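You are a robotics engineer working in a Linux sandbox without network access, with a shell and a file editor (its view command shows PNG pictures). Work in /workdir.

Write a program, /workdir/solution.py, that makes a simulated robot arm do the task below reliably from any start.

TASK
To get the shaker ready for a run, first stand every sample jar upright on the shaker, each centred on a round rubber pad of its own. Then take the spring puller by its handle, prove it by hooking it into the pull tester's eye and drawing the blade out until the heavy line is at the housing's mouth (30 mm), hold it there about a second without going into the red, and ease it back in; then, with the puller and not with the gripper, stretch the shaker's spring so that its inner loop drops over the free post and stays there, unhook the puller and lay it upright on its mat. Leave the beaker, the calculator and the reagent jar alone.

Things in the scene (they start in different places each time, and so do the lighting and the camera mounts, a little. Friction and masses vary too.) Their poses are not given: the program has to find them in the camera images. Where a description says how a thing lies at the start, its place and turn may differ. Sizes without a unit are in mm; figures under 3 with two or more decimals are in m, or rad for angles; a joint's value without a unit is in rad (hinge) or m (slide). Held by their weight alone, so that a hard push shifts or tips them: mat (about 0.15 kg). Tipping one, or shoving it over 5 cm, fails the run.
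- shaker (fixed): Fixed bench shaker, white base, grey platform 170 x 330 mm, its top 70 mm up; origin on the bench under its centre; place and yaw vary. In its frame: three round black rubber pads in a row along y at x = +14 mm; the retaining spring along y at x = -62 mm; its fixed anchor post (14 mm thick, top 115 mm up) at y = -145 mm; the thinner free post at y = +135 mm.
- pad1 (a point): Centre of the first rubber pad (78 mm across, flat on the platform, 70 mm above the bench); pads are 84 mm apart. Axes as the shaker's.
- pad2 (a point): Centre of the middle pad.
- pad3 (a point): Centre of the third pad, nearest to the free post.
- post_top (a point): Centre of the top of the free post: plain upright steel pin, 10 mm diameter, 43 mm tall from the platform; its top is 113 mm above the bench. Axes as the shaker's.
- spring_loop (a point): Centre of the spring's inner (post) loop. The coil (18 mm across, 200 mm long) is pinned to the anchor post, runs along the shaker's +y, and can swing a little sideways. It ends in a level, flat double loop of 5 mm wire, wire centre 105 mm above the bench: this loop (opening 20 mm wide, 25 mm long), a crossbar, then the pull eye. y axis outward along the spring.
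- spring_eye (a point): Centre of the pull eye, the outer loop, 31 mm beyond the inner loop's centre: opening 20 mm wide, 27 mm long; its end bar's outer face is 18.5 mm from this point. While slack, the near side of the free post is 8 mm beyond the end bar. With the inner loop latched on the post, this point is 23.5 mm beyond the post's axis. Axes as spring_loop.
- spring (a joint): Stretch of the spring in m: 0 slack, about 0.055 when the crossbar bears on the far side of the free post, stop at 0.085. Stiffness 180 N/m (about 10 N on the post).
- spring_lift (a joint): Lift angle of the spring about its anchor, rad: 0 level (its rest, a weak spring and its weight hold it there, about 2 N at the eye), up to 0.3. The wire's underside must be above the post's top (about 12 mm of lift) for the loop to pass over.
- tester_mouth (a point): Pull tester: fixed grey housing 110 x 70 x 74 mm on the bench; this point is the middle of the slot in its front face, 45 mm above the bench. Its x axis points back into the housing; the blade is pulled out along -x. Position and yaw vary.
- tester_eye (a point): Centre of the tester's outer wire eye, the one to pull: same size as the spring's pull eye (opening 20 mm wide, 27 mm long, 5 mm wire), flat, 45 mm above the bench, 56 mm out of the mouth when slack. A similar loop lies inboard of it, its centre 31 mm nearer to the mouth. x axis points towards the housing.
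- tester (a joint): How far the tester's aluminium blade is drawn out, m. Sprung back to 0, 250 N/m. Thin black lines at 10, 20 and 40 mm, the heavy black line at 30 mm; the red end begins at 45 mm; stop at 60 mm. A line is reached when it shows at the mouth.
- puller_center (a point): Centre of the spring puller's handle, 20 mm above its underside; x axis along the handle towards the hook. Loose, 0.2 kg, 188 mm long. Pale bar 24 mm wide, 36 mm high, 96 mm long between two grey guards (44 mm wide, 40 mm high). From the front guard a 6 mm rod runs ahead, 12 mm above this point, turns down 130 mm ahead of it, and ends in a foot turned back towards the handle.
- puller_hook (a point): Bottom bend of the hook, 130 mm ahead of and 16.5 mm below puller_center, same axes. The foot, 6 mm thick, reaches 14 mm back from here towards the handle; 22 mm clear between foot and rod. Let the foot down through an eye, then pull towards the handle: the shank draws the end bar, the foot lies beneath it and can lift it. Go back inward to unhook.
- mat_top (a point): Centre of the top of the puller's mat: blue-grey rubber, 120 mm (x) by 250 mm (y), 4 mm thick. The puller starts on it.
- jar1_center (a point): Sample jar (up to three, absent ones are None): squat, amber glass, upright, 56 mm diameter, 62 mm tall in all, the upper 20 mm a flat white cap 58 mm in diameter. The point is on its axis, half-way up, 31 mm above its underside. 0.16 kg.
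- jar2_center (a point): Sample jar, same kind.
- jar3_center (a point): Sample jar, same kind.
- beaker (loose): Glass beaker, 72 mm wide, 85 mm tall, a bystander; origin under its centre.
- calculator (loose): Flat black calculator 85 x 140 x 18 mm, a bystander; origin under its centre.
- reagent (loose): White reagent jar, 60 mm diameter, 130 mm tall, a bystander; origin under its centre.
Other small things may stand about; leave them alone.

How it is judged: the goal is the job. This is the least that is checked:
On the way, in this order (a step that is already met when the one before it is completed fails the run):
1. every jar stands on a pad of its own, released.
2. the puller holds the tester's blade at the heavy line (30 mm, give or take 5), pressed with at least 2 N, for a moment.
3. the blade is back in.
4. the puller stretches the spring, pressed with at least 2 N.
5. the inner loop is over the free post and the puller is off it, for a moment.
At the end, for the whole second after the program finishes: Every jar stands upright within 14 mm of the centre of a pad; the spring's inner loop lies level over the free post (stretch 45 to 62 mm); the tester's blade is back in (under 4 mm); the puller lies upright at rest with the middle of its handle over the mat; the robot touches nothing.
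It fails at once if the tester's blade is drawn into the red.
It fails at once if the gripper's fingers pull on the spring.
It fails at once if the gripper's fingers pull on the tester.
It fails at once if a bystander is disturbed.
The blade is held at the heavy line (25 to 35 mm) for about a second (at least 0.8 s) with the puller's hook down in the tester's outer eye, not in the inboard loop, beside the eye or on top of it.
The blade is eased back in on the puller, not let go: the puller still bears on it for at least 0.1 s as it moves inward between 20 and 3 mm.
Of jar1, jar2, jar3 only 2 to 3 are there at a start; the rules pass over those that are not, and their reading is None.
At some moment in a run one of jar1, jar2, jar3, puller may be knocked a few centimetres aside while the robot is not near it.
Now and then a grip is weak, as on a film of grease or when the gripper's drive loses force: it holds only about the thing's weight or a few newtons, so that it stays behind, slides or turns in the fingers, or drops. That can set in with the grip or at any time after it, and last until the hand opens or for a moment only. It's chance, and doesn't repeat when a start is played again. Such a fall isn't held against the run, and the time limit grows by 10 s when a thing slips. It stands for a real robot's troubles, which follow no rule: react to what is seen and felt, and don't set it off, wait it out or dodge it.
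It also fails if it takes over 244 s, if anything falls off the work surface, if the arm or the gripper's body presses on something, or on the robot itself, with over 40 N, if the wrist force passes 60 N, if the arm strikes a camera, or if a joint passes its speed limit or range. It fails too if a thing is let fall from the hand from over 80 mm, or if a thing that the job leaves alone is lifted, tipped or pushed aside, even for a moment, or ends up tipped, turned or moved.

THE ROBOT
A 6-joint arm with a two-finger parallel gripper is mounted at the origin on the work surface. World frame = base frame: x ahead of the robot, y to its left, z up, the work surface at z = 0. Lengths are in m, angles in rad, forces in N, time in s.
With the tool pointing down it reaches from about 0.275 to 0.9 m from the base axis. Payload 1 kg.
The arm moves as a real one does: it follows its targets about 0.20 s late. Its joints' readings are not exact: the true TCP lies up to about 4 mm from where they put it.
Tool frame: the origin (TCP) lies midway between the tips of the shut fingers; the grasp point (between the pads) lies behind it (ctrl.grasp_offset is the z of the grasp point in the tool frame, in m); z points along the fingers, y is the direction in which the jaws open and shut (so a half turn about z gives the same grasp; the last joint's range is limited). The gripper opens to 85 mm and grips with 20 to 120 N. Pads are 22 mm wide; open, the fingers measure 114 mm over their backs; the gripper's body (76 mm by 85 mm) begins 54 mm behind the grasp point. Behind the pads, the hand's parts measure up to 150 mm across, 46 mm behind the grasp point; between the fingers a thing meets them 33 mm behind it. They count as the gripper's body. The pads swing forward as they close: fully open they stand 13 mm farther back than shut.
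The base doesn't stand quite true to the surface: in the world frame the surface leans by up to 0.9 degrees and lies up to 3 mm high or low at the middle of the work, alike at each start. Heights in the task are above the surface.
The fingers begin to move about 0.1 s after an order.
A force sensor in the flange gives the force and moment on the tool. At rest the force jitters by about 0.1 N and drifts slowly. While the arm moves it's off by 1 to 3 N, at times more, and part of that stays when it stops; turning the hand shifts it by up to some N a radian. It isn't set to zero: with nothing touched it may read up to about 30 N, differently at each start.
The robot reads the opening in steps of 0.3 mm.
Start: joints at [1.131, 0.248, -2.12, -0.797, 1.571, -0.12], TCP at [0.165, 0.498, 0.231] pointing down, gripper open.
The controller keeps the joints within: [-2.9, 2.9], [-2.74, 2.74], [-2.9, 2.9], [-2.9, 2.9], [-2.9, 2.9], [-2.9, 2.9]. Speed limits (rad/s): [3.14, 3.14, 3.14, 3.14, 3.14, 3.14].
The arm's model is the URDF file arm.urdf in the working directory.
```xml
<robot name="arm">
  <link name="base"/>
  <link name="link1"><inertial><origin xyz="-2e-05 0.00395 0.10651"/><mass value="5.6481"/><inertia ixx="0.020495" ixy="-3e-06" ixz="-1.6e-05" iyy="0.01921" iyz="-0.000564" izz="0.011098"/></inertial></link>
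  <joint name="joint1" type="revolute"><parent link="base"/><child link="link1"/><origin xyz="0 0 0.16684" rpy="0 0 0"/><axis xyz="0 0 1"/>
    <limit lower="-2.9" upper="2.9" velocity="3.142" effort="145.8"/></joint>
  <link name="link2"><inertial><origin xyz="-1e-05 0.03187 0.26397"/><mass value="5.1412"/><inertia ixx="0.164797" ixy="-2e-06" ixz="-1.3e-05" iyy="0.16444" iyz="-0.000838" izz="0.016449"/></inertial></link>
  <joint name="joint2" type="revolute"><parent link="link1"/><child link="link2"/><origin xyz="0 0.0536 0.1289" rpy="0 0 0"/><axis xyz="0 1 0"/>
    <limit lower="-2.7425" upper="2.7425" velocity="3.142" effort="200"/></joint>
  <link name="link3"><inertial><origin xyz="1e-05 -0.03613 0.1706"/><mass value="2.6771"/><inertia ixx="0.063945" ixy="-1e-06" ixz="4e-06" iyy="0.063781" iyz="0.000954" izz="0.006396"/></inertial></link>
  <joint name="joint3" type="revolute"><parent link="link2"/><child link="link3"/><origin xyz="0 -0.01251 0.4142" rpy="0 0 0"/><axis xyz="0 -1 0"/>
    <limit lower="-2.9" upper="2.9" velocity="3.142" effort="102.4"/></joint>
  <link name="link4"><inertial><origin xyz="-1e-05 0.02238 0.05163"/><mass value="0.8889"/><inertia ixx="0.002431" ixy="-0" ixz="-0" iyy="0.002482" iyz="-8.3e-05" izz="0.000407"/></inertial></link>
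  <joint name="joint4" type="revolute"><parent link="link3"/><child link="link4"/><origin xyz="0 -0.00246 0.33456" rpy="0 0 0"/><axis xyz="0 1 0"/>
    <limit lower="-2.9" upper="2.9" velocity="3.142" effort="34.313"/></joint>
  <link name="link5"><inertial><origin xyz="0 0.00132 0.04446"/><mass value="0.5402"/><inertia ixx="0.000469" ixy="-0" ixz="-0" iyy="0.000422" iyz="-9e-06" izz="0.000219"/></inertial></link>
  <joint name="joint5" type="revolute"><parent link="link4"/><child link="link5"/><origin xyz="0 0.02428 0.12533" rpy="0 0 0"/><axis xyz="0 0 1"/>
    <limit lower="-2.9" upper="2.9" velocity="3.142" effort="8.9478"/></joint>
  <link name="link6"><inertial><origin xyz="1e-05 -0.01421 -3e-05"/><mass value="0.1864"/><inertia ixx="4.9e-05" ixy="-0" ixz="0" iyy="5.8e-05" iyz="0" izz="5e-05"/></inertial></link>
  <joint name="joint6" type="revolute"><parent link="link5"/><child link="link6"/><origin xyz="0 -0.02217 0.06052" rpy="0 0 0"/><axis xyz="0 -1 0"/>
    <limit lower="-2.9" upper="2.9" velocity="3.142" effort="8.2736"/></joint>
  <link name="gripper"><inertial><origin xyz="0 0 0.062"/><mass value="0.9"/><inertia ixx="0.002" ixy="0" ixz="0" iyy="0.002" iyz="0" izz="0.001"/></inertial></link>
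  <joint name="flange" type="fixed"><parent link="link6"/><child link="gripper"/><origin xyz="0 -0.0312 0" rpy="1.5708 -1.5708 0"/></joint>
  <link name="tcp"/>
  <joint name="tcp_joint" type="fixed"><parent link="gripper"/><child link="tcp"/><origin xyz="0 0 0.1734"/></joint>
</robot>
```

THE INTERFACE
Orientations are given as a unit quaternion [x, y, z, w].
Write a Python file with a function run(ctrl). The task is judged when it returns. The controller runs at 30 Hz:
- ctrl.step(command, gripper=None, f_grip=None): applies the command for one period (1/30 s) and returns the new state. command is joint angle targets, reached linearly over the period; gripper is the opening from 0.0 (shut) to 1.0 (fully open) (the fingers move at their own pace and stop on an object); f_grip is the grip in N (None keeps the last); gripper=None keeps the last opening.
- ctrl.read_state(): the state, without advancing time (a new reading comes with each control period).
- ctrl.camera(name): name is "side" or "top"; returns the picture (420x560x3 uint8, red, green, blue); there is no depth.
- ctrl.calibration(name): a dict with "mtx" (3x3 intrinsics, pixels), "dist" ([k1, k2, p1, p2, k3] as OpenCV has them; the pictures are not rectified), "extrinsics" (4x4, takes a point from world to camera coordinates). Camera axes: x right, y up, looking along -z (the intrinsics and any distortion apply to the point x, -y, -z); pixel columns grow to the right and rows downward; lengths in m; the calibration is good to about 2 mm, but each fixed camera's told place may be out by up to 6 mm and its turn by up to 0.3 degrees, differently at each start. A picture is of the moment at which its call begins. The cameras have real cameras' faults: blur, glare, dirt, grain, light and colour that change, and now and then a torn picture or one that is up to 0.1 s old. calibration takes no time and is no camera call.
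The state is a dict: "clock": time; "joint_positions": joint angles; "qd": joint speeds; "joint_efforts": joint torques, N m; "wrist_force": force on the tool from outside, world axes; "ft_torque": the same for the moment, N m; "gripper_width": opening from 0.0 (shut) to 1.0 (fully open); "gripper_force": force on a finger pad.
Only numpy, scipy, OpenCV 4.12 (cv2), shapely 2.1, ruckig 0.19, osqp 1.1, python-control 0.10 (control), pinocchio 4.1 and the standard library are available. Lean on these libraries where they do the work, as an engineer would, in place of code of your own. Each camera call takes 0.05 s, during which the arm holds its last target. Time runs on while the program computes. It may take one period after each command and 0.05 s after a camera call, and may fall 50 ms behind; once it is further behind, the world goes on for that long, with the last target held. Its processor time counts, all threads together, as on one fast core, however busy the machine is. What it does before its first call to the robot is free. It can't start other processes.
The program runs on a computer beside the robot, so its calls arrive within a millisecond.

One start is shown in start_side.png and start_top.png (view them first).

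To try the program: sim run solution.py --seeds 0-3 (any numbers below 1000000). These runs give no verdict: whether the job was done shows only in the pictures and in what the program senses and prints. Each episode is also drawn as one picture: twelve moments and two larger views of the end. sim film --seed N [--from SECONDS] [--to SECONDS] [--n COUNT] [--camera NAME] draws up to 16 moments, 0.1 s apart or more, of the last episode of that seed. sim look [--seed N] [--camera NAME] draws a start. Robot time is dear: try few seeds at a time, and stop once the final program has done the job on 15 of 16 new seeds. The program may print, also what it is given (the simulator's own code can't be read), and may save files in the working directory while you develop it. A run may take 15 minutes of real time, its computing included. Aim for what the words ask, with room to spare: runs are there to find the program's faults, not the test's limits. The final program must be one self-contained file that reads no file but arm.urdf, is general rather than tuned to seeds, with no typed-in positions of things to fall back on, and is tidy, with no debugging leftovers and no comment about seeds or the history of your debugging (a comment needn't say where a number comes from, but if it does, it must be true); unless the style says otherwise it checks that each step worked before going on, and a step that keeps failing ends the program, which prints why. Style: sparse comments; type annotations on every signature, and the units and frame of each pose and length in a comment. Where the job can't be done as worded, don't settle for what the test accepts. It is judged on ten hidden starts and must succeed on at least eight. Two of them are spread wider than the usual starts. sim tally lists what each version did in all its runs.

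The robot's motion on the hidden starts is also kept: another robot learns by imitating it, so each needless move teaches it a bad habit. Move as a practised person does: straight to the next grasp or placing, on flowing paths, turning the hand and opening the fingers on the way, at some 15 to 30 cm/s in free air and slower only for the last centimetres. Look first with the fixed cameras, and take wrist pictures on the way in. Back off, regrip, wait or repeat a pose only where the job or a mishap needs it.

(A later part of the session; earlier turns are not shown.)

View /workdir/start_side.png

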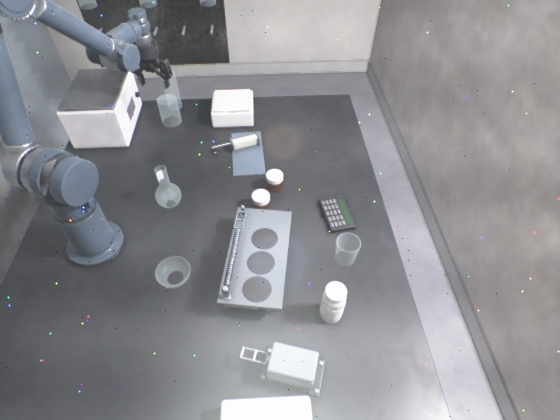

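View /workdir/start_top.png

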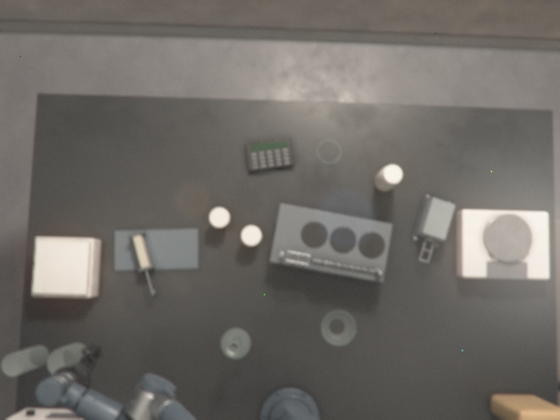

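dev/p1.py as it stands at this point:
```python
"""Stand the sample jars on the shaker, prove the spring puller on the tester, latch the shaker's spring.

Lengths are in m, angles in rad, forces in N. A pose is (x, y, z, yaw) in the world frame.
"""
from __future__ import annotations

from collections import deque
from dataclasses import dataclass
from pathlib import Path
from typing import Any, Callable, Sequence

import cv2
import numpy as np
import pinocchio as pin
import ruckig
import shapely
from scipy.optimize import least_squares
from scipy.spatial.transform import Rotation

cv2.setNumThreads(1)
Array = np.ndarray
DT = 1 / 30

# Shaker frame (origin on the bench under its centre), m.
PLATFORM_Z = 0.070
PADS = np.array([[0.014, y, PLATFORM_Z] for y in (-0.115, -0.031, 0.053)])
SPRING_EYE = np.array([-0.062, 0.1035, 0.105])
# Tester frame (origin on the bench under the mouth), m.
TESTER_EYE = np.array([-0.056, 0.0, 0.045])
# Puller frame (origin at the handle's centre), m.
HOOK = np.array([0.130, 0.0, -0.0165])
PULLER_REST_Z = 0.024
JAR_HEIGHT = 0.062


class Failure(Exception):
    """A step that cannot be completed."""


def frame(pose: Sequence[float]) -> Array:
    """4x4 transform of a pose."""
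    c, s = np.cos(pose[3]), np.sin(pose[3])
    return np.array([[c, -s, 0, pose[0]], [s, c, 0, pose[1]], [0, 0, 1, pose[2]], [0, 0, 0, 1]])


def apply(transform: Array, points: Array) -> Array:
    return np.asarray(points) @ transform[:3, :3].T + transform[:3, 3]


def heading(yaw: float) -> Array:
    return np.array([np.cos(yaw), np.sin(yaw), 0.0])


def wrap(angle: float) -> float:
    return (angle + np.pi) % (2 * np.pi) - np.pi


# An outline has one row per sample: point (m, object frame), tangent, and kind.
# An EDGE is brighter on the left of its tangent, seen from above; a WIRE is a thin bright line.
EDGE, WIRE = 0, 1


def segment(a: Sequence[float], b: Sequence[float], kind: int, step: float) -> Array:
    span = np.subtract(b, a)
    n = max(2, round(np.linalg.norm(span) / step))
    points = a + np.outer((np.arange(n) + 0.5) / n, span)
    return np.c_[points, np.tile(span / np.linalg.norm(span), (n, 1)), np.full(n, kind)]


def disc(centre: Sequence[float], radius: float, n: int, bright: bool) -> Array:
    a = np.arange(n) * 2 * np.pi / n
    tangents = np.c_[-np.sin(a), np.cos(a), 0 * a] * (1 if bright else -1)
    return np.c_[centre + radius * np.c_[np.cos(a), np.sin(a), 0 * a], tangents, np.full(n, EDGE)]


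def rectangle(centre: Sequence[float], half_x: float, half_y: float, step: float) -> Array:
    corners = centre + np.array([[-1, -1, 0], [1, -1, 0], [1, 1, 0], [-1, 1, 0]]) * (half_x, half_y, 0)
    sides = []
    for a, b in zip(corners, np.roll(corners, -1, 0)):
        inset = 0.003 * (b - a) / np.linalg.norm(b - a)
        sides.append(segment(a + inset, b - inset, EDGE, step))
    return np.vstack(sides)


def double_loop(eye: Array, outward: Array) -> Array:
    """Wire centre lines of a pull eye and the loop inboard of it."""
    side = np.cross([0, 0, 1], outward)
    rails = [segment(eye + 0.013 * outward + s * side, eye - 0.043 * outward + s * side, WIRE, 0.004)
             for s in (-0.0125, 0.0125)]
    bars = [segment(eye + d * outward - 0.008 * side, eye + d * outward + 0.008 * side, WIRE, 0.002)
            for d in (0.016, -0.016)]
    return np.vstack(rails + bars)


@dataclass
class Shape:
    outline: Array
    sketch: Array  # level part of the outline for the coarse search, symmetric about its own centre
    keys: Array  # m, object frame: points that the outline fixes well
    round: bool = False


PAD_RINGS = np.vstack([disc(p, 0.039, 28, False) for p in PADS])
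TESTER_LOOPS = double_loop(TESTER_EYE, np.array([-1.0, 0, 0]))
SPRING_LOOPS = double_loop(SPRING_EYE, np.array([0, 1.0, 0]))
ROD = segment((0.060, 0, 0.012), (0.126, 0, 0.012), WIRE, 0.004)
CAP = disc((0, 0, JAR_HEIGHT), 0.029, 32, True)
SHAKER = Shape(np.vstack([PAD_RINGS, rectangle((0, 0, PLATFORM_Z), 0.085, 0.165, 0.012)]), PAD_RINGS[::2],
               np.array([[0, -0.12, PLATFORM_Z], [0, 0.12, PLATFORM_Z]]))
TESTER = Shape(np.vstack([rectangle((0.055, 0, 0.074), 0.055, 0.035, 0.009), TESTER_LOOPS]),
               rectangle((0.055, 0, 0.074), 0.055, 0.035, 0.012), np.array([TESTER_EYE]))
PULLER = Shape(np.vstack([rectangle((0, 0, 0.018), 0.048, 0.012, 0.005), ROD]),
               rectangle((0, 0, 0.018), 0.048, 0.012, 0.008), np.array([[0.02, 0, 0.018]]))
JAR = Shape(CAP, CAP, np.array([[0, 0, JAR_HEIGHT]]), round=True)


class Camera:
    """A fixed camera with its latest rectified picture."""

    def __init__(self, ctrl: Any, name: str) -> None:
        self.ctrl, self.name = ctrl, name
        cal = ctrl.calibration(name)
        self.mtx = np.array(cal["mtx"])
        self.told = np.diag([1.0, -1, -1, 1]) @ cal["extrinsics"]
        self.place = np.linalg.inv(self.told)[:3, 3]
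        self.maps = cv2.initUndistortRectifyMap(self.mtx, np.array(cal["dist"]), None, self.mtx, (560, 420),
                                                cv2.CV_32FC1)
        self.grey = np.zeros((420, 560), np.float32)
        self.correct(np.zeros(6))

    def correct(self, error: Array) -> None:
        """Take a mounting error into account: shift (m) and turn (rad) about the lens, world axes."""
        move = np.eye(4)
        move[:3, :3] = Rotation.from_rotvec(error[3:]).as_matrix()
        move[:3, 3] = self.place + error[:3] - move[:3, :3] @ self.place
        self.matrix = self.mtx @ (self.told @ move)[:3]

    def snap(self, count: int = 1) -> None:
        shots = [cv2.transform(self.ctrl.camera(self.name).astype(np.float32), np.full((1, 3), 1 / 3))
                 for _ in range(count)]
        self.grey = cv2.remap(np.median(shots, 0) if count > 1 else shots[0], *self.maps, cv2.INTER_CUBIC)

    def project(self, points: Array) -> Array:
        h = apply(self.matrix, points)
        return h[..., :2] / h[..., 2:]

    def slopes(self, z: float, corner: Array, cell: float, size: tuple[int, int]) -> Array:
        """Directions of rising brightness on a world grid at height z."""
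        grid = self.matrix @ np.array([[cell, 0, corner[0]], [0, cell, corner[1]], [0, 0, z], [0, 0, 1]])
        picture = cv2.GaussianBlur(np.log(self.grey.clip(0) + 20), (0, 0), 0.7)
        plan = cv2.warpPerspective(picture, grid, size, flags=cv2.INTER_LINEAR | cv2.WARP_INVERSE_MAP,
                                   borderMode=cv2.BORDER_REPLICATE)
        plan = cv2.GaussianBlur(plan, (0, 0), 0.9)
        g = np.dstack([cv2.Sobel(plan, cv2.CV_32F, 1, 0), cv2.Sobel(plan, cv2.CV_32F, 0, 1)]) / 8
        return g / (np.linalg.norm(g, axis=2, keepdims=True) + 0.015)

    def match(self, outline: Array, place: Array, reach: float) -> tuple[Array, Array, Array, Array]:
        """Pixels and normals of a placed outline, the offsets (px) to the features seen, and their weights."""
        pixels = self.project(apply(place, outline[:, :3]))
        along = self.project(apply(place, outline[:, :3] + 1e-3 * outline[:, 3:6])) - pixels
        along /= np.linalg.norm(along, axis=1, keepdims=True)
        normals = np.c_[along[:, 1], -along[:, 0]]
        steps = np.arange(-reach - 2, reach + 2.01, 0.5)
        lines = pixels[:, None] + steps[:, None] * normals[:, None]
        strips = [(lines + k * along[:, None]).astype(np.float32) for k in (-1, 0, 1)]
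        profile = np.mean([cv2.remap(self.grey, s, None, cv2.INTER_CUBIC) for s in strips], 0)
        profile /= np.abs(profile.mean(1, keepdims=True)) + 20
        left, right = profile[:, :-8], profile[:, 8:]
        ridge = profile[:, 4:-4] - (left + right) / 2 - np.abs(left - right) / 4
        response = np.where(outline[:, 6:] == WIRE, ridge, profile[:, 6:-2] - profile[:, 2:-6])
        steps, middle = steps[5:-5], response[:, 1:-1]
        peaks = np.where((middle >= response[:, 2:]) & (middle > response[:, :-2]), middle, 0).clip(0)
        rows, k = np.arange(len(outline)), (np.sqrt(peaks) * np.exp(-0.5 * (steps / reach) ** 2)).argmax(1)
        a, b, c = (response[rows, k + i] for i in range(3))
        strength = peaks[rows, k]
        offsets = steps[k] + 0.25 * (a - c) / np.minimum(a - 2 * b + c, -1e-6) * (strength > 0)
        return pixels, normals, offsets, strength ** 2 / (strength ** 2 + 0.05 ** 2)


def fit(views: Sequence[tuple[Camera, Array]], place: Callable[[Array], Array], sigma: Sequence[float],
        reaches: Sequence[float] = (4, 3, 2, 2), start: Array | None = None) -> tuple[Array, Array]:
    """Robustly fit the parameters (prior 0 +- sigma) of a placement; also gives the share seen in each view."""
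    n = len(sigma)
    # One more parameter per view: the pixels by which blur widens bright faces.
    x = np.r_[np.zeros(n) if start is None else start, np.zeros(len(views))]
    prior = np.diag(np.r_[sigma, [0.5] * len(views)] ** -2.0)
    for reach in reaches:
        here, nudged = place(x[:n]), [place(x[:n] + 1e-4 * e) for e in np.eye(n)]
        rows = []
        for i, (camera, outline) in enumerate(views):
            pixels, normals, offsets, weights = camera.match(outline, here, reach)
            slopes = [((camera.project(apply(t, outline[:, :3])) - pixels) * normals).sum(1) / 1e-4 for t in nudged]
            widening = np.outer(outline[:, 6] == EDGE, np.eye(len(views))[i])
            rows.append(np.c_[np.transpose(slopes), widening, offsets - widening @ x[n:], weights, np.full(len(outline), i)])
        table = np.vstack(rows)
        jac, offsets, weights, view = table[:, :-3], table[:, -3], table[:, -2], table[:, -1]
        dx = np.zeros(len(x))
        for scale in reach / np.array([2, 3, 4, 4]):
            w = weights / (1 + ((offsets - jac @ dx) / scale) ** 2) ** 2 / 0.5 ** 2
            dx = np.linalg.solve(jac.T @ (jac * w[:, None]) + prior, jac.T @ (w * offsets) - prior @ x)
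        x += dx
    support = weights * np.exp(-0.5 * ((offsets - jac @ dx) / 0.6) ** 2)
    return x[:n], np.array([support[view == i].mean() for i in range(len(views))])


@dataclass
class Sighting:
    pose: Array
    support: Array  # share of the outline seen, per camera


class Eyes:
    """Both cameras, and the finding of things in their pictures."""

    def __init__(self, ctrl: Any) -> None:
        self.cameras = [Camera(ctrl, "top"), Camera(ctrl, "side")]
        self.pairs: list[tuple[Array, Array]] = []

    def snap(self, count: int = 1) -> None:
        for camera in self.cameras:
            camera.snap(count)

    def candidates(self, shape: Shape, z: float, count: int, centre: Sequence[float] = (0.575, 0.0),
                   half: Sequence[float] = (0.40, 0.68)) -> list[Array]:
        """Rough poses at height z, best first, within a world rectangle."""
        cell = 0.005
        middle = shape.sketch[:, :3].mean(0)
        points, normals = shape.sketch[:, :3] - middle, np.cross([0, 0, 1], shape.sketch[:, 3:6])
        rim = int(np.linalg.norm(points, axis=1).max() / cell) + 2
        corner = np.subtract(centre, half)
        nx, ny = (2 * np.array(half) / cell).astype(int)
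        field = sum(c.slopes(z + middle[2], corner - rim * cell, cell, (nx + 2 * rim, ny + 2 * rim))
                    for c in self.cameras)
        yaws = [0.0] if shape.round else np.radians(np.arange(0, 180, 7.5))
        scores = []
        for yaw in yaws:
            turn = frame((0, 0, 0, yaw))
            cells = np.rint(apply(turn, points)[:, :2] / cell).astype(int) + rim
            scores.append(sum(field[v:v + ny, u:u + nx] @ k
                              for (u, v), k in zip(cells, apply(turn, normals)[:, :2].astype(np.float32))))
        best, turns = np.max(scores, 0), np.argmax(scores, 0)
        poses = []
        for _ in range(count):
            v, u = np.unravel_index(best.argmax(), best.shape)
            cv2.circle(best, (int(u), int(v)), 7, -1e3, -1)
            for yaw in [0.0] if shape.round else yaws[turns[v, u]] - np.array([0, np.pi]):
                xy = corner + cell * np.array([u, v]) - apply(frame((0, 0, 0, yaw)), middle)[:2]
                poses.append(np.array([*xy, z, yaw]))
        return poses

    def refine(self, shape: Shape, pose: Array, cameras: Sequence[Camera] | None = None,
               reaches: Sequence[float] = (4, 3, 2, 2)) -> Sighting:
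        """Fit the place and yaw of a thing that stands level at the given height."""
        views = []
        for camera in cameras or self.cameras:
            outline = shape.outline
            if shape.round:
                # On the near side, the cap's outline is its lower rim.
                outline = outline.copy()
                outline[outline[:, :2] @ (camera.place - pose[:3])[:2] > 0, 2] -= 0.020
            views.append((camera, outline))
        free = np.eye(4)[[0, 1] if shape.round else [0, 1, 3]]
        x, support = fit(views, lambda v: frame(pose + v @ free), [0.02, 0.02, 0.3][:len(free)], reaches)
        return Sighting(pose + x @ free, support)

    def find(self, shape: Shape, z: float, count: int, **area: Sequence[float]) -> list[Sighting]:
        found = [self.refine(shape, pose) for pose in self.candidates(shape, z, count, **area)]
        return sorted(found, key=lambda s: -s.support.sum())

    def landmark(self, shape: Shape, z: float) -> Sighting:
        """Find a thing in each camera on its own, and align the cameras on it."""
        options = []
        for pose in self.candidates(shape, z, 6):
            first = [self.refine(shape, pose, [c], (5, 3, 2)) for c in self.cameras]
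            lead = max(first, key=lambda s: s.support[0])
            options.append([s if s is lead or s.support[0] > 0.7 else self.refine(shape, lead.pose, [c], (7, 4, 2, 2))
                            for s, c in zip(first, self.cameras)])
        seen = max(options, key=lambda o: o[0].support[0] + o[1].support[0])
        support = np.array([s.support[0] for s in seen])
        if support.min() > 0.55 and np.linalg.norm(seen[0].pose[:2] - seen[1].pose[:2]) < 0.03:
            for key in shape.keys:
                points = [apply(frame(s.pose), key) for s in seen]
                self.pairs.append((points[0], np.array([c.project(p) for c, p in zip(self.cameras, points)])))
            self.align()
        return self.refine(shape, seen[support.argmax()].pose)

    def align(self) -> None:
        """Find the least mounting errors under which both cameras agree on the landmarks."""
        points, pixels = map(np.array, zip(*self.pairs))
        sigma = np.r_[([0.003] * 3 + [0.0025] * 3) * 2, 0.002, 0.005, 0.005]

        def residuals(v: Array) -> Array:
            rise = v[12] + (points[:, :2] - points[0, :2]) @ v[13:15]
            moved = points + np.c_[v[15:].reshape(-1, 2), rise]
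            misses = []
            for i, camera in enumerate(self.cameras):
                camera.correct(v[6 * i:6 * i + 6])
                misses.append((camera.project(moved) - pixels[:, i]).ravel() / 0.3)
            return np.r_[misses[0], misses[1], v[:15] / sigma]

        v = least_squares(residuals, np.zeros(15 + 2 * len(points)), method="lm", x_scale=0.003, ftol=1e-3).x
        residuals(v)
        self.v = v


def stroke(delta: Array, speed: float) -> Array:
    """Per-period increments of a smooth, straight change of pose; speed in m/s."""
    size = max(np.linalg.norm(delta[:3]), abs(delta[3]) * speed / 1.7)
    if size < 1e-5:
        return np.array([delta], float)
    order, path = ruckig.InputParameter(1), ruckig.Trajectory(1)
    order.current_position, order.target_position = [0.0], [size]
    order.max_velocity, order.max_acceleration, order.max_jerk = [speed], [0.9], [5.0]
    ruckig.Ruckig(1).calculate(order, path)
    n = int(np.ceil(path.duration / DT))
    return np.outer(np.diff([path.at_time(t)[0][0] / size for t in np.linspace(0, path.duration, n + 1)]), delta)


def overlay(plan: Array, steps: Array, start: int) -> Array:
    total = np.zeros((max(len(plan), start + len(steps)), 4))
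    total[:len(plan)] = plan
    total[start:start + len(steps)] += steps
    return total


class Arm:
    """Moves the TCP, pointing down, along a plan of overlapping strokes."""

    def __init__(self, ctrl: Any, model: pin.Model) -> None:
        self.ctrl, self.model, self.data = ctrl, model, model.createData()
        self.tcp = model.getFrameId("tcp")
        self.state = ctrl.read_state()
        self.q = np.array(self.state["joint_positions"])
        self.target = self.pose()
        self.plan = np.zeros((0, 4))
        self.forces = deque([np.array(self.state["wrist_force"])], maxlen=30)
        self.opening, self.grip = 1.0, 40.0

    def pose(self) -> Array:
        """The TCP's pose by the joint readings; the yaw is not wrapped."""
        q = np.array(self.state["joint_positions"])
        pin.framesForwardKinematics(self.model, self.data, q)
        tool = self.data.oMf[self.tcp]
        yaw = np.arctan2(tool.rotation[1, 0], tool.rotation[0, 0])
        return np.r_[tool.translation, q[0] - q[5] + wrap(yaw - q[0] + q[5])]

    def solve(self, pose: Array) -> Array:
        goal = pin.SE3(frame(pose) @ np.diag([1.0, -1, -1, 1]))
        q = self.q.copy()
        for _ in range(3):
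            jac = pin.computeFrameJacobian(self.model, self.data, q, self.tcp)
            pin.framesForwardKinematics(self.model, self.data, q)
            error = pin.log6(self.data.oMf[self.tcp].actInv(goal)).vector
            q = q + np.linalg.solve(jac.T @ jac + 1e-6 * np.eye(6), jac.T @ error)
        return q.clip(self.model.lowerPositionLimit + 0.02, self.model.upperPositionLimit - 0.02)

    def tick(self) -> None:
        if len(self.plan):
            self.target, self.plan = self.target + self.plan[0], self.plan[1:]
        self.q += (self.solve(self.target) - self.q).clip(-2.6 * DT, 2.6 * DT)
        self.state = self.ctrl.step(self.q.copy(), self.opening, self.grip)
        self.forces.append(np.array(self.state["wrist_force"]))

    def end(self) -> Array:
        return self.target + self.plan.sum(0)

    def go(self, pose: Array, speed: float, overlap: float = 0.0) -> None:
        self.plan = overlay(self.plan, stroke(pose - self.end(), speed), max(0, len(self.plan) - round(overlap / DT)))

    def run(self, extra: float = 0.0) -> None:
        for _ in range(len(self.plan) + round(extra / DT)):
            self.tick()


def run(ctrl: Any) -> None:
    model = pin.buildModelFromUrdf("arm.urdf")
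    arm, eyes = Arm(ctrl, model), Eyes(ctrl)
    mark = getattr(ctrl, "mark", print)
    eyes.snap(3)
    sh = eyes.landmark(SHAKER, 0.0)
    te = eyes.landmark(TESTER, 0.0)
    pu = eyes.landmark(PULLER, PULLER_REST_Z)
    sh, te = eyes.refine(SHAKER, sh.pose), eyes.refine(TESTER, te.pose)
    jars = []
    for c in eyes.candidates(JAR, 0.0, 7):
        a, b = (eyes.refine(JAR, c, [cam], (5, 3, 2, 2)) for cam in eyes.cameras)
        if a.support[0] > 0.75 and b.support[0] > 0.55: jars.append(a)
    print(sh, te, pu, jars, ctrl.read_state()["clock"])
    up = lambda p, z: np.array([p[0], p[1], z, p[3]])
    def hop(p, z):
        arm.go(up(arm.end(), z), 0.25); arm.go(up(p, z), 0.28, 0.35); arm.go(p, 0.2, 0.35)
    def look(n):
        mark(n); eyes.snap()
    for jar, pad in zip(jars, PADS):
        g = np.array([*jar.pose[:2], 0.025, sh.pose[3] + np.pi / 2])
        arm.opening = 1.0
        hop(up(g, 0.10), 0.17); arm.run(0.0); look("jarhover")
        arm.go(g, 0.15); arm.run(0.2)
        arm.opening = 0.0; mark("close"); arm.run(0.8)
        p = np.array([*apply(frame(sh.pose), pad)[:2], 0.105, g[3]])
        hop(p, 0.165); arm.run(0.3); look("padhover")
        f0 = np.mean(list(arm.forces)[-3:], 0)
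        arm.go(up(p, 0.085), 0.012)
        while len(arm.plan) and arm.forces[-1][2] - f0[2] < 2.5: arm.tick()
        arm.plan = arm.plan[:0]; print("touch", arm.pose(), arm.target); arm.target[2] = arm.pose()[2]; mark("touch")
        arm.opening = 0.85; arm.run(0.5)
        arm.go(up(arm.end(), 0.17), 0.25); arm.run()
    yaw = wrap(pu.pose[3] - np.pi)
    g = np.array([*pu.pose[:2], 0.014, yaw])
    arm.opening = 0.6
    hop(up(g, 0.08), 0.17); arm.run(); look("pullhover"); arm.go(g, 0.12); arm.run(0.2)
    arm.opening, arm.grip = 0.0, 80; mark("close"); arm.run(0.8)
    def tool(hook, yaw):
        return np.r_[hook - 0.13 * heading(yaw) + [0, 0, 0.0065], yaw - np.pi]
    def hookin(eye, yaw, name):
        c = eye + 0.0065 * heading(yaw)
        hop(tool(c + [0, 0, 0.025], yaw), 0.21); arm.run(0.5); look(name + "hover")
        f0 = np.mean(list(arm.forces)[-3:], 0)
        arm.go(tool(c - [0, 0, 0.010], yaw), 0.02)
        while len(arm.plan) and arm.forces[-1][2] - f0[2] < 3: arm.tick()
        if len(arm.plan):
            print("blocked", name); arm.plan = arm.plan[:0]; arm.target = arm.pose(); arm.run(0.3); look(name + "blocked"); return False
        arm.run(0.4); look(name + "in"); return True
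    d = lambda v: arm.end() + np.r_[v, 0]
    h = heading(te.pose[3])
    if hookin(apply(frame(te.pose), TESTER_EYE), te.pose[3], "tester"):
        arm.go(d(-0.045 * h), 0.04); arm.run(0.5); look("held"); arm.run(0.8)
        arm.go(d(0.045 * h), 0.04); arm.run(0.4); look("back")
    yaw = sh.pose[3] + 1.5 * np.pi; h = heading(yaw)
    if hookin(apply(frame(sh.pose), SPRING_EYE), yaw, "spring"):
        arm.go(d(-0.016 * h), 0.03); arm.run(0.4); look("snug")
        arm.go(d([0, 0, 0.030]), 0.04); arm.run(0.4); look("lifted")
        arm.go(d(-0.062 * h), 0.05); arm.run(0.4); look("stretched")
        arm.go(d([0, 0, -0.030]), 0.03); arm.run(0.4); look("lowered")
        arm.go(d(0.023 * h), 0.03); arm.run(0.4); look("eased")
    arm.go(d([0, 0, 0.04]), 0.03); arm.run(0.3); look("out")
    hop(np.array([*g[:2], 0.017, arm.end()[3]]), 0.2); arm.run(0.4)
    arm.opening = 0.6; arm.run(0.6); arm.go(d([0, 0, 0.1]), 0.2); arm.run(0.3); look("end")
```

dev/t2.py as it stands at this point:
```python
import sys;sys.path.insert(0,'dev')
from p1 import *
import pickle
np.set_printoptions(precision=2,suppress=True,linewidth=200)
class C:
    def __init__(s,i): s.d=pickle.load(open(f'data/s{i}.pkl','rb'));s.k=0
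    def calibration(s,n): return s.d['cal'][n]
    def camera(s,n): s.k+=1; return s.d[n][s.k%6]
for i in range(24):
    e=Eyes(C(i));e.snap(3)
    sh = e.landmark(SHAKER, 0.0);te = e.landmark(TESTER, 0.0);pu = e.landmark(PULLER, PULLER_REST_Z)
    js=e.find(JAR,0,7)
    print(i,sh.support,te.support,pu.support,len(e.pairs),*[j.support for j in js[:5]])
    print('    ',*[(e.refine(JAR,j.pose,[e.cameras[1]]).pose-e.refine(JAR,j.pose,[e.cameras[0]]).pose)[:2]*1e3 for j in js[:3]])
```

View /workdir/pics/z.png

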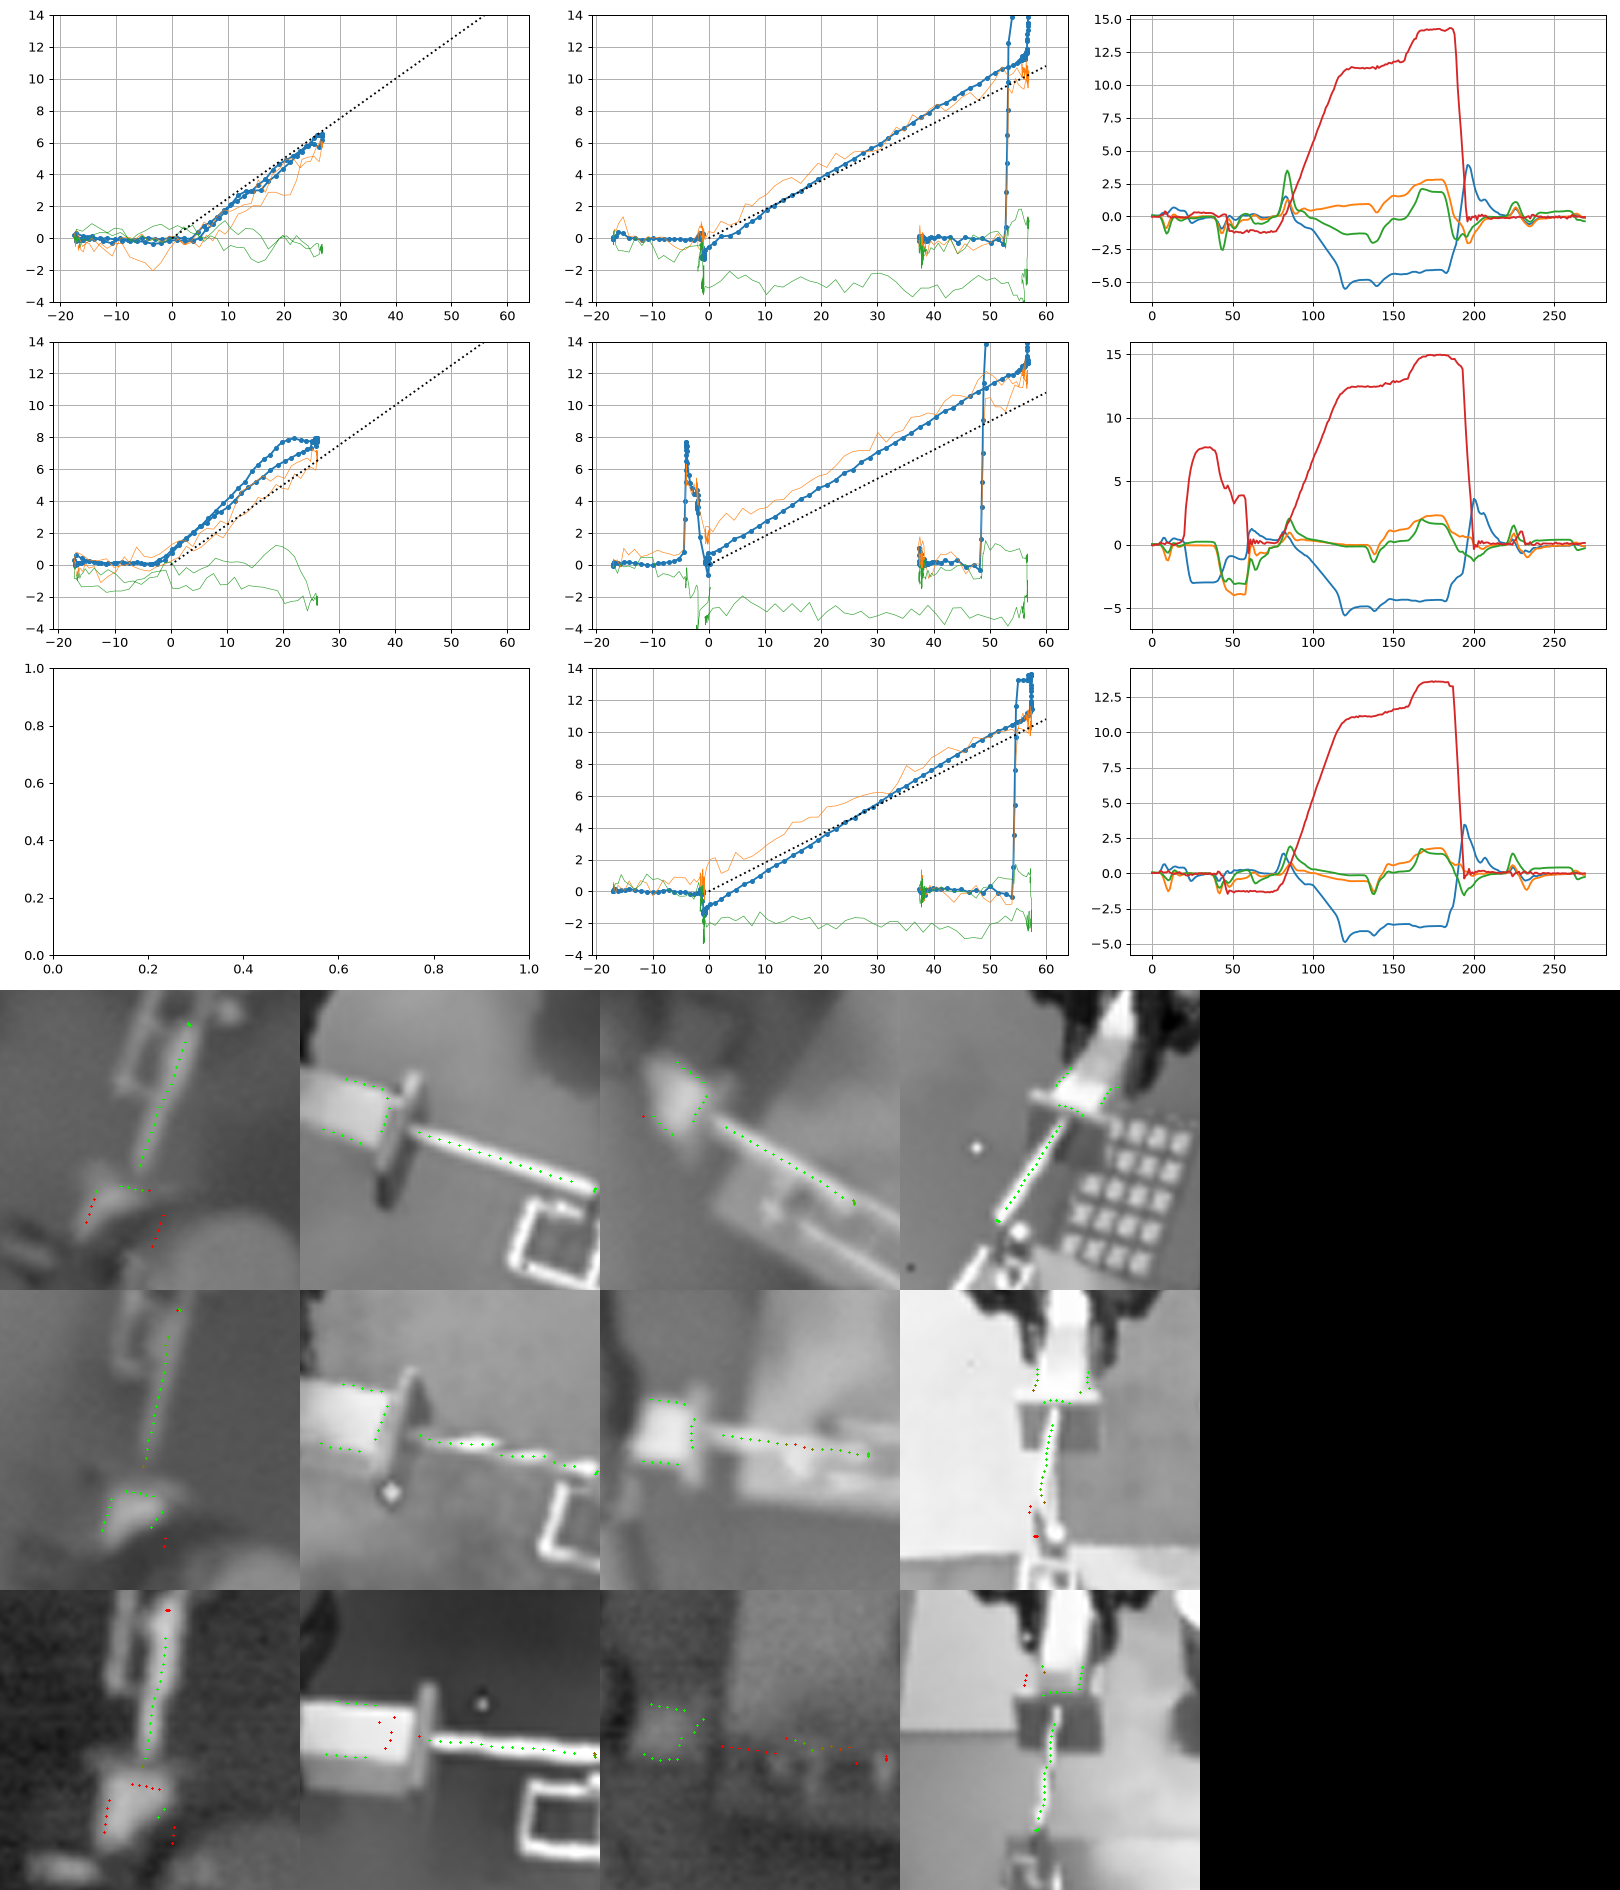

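```bash
cd /workdir; cat > solution.py <<'E'
"""Stand the sample jars on the shaker, prove the spring puller on the tester, latch the shaker's spring.

Lengths are in m, angles in rad, forces in N, moments in N m. Unless a comment says otherwise, a point is
(x, y, z) and a pose is (x, y, z, yaw) in the world frame, as the two aligned cameras see it.
"""
from __future__ import annotations

from collections import deque
from dataclasses import dataclass
from typing import Any, Callable, Sequence

import cv2
import numpy as np
import pinocchio as pin
import ruckig
import shapely
from scipy.optimize import least_squares
from scipy.spatial.transform import Rotation

Array = np.ndarray
Obstacle = tuple[shapely.Geometry, float]  # plan outline and top height, m, world frame

DT = 1 / 30  # s
LAG = 0.2  # s, of the arm behind its targets
UP = np.array([0.0, 0.0, 1.0])

# Shaker frame (origin on the bench under its centre), m.
PLATFORM_Z = 0.070
PADS = np.array([[0.014, y, PLATFORM_Z] for y in (-0.115, -0.031, 0.053)])
SPRING_EYE = np.array([-0.062, 0.1035, 0.105])
LATCHED_STRETCH, CLEAR_STRETCH = 0.055, 0.0625
# Tester frame (origin on the bench under the mouth), m.
TESTER_EYE = np.array([-0.056, 0.0, 0.045])
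HEAVY_LINE = 0.030
# Puller frame (origin at the handle's centre), m.
HOOK = np.array([0.130, 0.0, -0.0165])
# The hook's bend from an eye's centre, m: outward along the pull, and upward.
HOOK_FREE, HOOK_UNDER, HOOK_BEARING = -0.0055, 0.0065, 0.0105
HOOK_ABOVE, HOOK_DOWN, HOOK_LIFTED = 0.020, -0.010, 0.018
# Heights above what a thing stands on, m.
JAR_HEIGHT, JAR_TCP_Z = 0.062, 0.025
PULLER_CENTRE_Z, PULLER_TCP_Z, MAT_Z = 0.020, 0.011, 0.004

FULL_OPENING = 0.085  # m
JAR_GRIP, PULLER_GRIP, LIGHT_GRIP = 30.0, 90.0, 20.0  # N
HAND_OFFSET = 0.063  # m, of the TCP from the upright plane through the base axis in which the arm folds
WRIST_RANGE = 2.82  # rad
PULL_LEVER = 0.185  # m, from the force sensor down to the hook
ARM_GIVE = 0.00033  # m/N
TESTER_RATE, SPRING_RATE = 250.0, 180.0  # N/m


class Failure(Exception):
    """A step that keeps failing."""


class Slip(Exception):
    """The grip has weakened, or the thing has moved in the fingers or left them."""


def frame(pose: Sequence[float]) -> Array:
    c, s = np.cos(pose[3]), np.sin(pose[3])
    return np.array([[c, -s, 0, pose[0]], [s, c, 0, pose[1]], [0, 0, 1, pose[2]], [0, 0, 0, 1]])


def apply(transform: Array, points: Array) -> Array:
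    return np.asarray(points) @ transform[:3, :3].T + transform[:3, 3]


def heading(yaw: float) -> Array:
    return np.array([np.cos(yaw), np.sin(yaw), 0.0])


def wrap(angle: float) -> float:
    return (angle + np.pi) % (2 * np.pi) - np.pi


def apart(a: Array, b: Array) -> float:
    """Distance in plan."""
    return float(np.linalg.norm(a[:2] - b[:2]))


def at_height(pose: Array, z: float) -> Array:
    return np.array([pose[0], pose[1], z, pose[3]])


def plan_box(pose: Array, x0: float, y0: float, x1: float, y1: float) -> shapely.Geometry:
    """World outline of a rectangle given in the frame of a pose."""
    return shapely.Polygon(apply(frame(pose), [[x0, y0, 0], [x1, y0, 0], [x1, y1, 0], [x0, y1, 0]])[:, :2])


# ---------------------------------------------------------------- seeing

# An outline has one row per sample: point (m, the thing's frame), tangent, kind. Seen from above, an EDGE or
# a RIM is brighter on the left of its tangent; glare widens a face at an EDGE only. A WIRE is a thin bright line.
EDGE, RIM, WIRE = range(3)


def segment(a: Sequence[float], b: Sequence[float], kind: int, step: float) -> Array:
    span = np.subtract(b, a)
    n = max(2, round(np.linalg.norm(span) / step))
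    points = a + np.outer((np.arange(n) + 0.5) / n, span)
    return np.c_[points, np.tile(span / np.linalg.norm(span), (n, 1)), np.full(n, kind)]


def disc(centre: Sequence[float], radius: float, n: int, bright: bool) -> Array:
    a = np.arange(n) * 2 * np.pi / n
    tangents = np.c_[-np.sin(a), np.cos(a), 0 * a] * (1 if bright else -1)
    return np.c_[centre + radius * np.c_[np.cos(a), np.sin(a), 0 * a], tangents, np.full(n, EDGE)]


def rectangle(centre: Sequence[float], half_x: float, half_y: float, step: float) -> Array:
    corners = centre + np.array([[-1, -1, 0], [1, -1, 0], [1, 1, 0], [-1, 1, 0]]) * (half_x, half_y, 0)
    sides = []
    for a, b in zip(corners, np.roll(corners, -1, 0)):
        inset = 0.003 * (b - a) / np.linalg.norm(b - a)
        sides.append(segment(a + inset, b - inset, EDGE, step))
    return np.vstack(sides)


def double_loop(eye: Array, outward: Array) -> Array:
    """A pull eye and the loop inboard of it."""
    side = np.cross(UP, outward)
    rails = [segment(eye + 0.013 * outward + s * side, eye - 0.043 * outward + s * side, WIRE, 0.004)
             for s in (-0.0125, 0.0125)]
    bars = [segment(eye + d * outward - 0.008 * side, eye + d * outward + 0.008 * side, WIRE, 0.002)
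            for d in (0.016, -0.016)]
    return np.vstack(rails + bars)


@dataclass
class Shape:
    outline: Array
    sketch: Array  # level outline for the coarse search, the same after a half turn about its middle
    keys: Array  # m, the thing's frame: points that the outline fixes well
    round: bool = False


PAD_RINGS = np.vstack([disc(p, 0.039, 28, False) for p in PADS])
HOUSING_TOP = rectangle((0.055, 0, 0.074), 0.055, 0.035, 0.009)
HANDLE_TOP = rectangle((0, 0, 0.018), 0.048, 0.012, 0.005)
ROD = segment((0.060, 0, 0.012), (0.126, 0, 0.012), WIRE, 0.004)
CAP = disc((0, 0, JAR_HEIGHT), 0.029, 32, True)
LOOPS = double_loop(np.zeros(3), np.array([-1.0, 0, 0]))  # eye frame: x points inward
PULLER_FRONT = np.vstack([ROD, HANDLE_TOP[HANDLE_TOP[:, 0] > 0.028],
                          segment((0.133, -0.001, 0.012), (0.133, 0.001, 0.012), EDGE, 0.0007)])
SHAKER = Shape(np.vstack([PAD_RINGS, rectangle((0, 0, PLATFORM_Z), 0.085, 0.165, 0.012)]), PAD_RINGS[::2],
               np.array([[0, -0.12, PLATFORM_Z], [0, 0.12, PLATFORM_Z]]))
TESTER = Shape(np.vstack([HOUSING_TOP, double_loop(TESTER_EYE, np.array([-1.0, 0, 0]))]), HOUSING_TOP,
               np.array([TESTER_EYE]))
PULLER = Shape(np.vstack([HANDLE_TOP, ROD]), HANDLE_TOP, np.array([[0.02, 0, 0.018]]))
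JAR = Shape(CAP, CAP, np.array([[0, 0, JAR_HEIGHT]]), round=True)


class Camera:
    """A fixed camera with its latest rectified picture."""

    def __init__(self, ctrl: Any, name: str) -> None:
        self.ctrl, self.name = ctrl, name
        cal = ctrl.calibration(name)
        self.mtx = np.array(cal["mtx"])
        self.told = np.diag([1.0, -1, -1, 1]) @ cal["extrinsics"]
        self.place = np.linalg.inv(self.told)[:3, 3]
        self.maps = cv2.initUndistortRectifyMap(self.mtx, np.array(cal["dist"]), None, self.mtx, (560, 420),
                                                cv2.CV_32FC1)
        self.grey = np.zeros((420, 560), np.float32)
        self.matrix = self.mtx @ self.told[:3]

    def correct(self, error: Array) -> None:
        """Allow for a mounting error: shift (m) and turn (rad) about the lens, world axes."""
        move = np.eye(4)
        move[:3, :3] = Rotation.from_rotvec(error[3:]).as_matrix()
        move[:3, 3] = self.place + error[:3] - move[:3, :3] @ self.place
        self.matrix = self.mtx @ (self.told @ move)[:3]

    def snap(self, count: int = 1) -> None:
        shots = [cv2.transform(self.ctrl.camera(self.name).astype(np.float32), np.full((1, 3), 1 / 3))
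                 for _ in range(count)]
        grey = np.median(shots, 0) if count > 2 else np.mean(shots, 0)
        self.grey = cv2.remap(grey, *self.maps, cv2.INTER_CUBIC)

    def project(self, points: Array) -> Array:
        h = apply(self.matrix, points)
        return h[..., :2] / h[..., 2:]

    def slopes(self, z: float, corner: Array, cell: float, size: tuple[int, int]) -> Array:
        """Directions of rising brightness on a level world grid."""
        grid = self.matrix @ np.array([[cell, 0, corner[0]], [0, cell, corner[1]], [0, 0, z], [0, 0, 1]])
        picture = cv2.GaussianBlur(np.log(self.grey.clip(0) + 20), (0, 0), 0.7)
        plan = cv2.warpPerspective(picture, grid, size, flags=cv2.INTER_LINEAR | cv2.WARP_INVERSE_MAP,
                                   borderMode=cv2.BORDER_REPLICATE)
        plan = cv2.GaussianBlur(plan, (0, 0), 0.9)
        g = np.dstack([cv2.Sobel(plan, cv2.CV_32F, 1, 0), cv2.Sobel(plan, cv2.CV_32F, 0, 1)]) / 8
        return g / (np.linalg.norm(g, axis=2, keepdims=True) + 0.015)

    def match(self, outline: Array, place: Array, reach: float) -> tuple[Array, Array, Array, Array]:
        """Pixels and normals of a placed outline, the offsets (px) to the features seen, and their weights."""
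        pixels = self.project(apply(place, outline[:, :3]))
        along = self.project(apply(place, outline[:, :3] + 1e-3 * outline[:, 3:6])) - pixels
        along /= np.linalg.norm(along, axis=1, keepdims=True)
        normals = np.c_[along[:, 1], -along[:, 0]]
        steps = np.arange(-reach - 2, reach + 2.01, 0.5)
        lines = pixels[:, None] + steps[:, None] * normals[:, None]
        strips = [(lines + k * along[:, None]).astype(np.float32) for k in (-1, 0, 1)]
        profile = np.mean([cv2.remap(self.grey, s, None, cv2.INTER_CUBIC) for s in strips], 0)
        profile /= np.abs(profile.mean(1, keepdims=True)) + 20
        left, right = profile[:, :-8], profile[:, 8:]
        ridge = profile[:, 4:-4] - (left + right) / 2 - np.abs(left - right) / 4
        response = np.where(outline[:, 6:] == WIRE, ridge, profile[:, 6:-2] - profile[:, 2:-6])
        steps, middle = steps[5:-5], response[:, 1:-1]
        peaks = np.where((middle >= response[:, 2:]) & (middle > response[:, :-2]), middle, 0).clip(0)
        rows, k = np.arange(len(outline)), (np.sqrt(peaks) * np.exp(-0.5 * (steps / reach) ** 2)).argmax(1)
        a, b, c = (response[rows, k + i] for i in range(3))
        strength = peaks[rows, k]
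        offsets = steps[k] + 0.25 * (a - c) / np.minimum(a - 2 * b + c, -1e-6) * (strength > 0)
        return pixels, normals, offsets, strength ** 2 / (strength ** 2 + 0.05 ** 2)


def fit(views: Sequence[tuple[Camera, Array]], place: Callable[[Array], Array], sigma: Sequence[float],
        reaches: Sequence[float] = (4, 3, 2, 2), start: Sequence[float] | None = None) -> tuple[Array, Array]:
    """Robustly fit the parameters (prior 0 +- sigma) of a placement; also gives the share seen in each view."""
    n = len(sigma)
    # One more parameter per view: the pixels by which bright faces are widened.
    x = np.r_[np.zeros(n) if start is None else start, np.zeros(len(views))]
    prior = np.diag(np.r_[sigma, [0.5] * len(views)] ** -2.0)
    for reach in reaches:
        here, nudged = place(x[:n]), [place(x[:n] + 1e-4 * e) for e in np.eye(n)]
        rows = []
        for i, (camera, outline) in enumerate(views):
            pixels, normals, offsets, weights = camera.match(outline, here, reach)
            slopes = [((camera.project(apply(t, outline[:, :3])) - pixels) * normals).sum(1) / 1e-4 for t in nudged]
            widening = np.outer(outline[:, 6] == EDGE, np.eye(len(views))[i])
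            rows.append(np.c_[np.transpose(slopes), widening, offsets - widening @ x[n:], weights,
                              np.full(len(outline), i)])
        table = np.vstack(rows)
        jac, offsets, weights, view = table[:, :-3], table[:, -3], table[:, -2], table[:, -1]
        dx = np.zeros(len(x))
        for scale in reach / np.array([2, 3, 4, 4]):
            w = weights / (1 + ((offsets - jac @ dx) / scale) ** 2) ** 2 / 0.5 ** 2
            dx = np.linalg.solve(jac.T @ (jac * w[:, None]) + prior, jac.T @ (w * offsets) - prior @ x)
        x += dx
    support = weights * np.exp(-0.5 * ((offsets - jac @ dx) / 0.6) ** 2)
    return x[:n], np.array([support[view == i].mean() for i in range(len(views))])


@dataclass
class Sighting:
    pose: Array
    support: Array  # share of the outline seen, per camera used


class Eyes:
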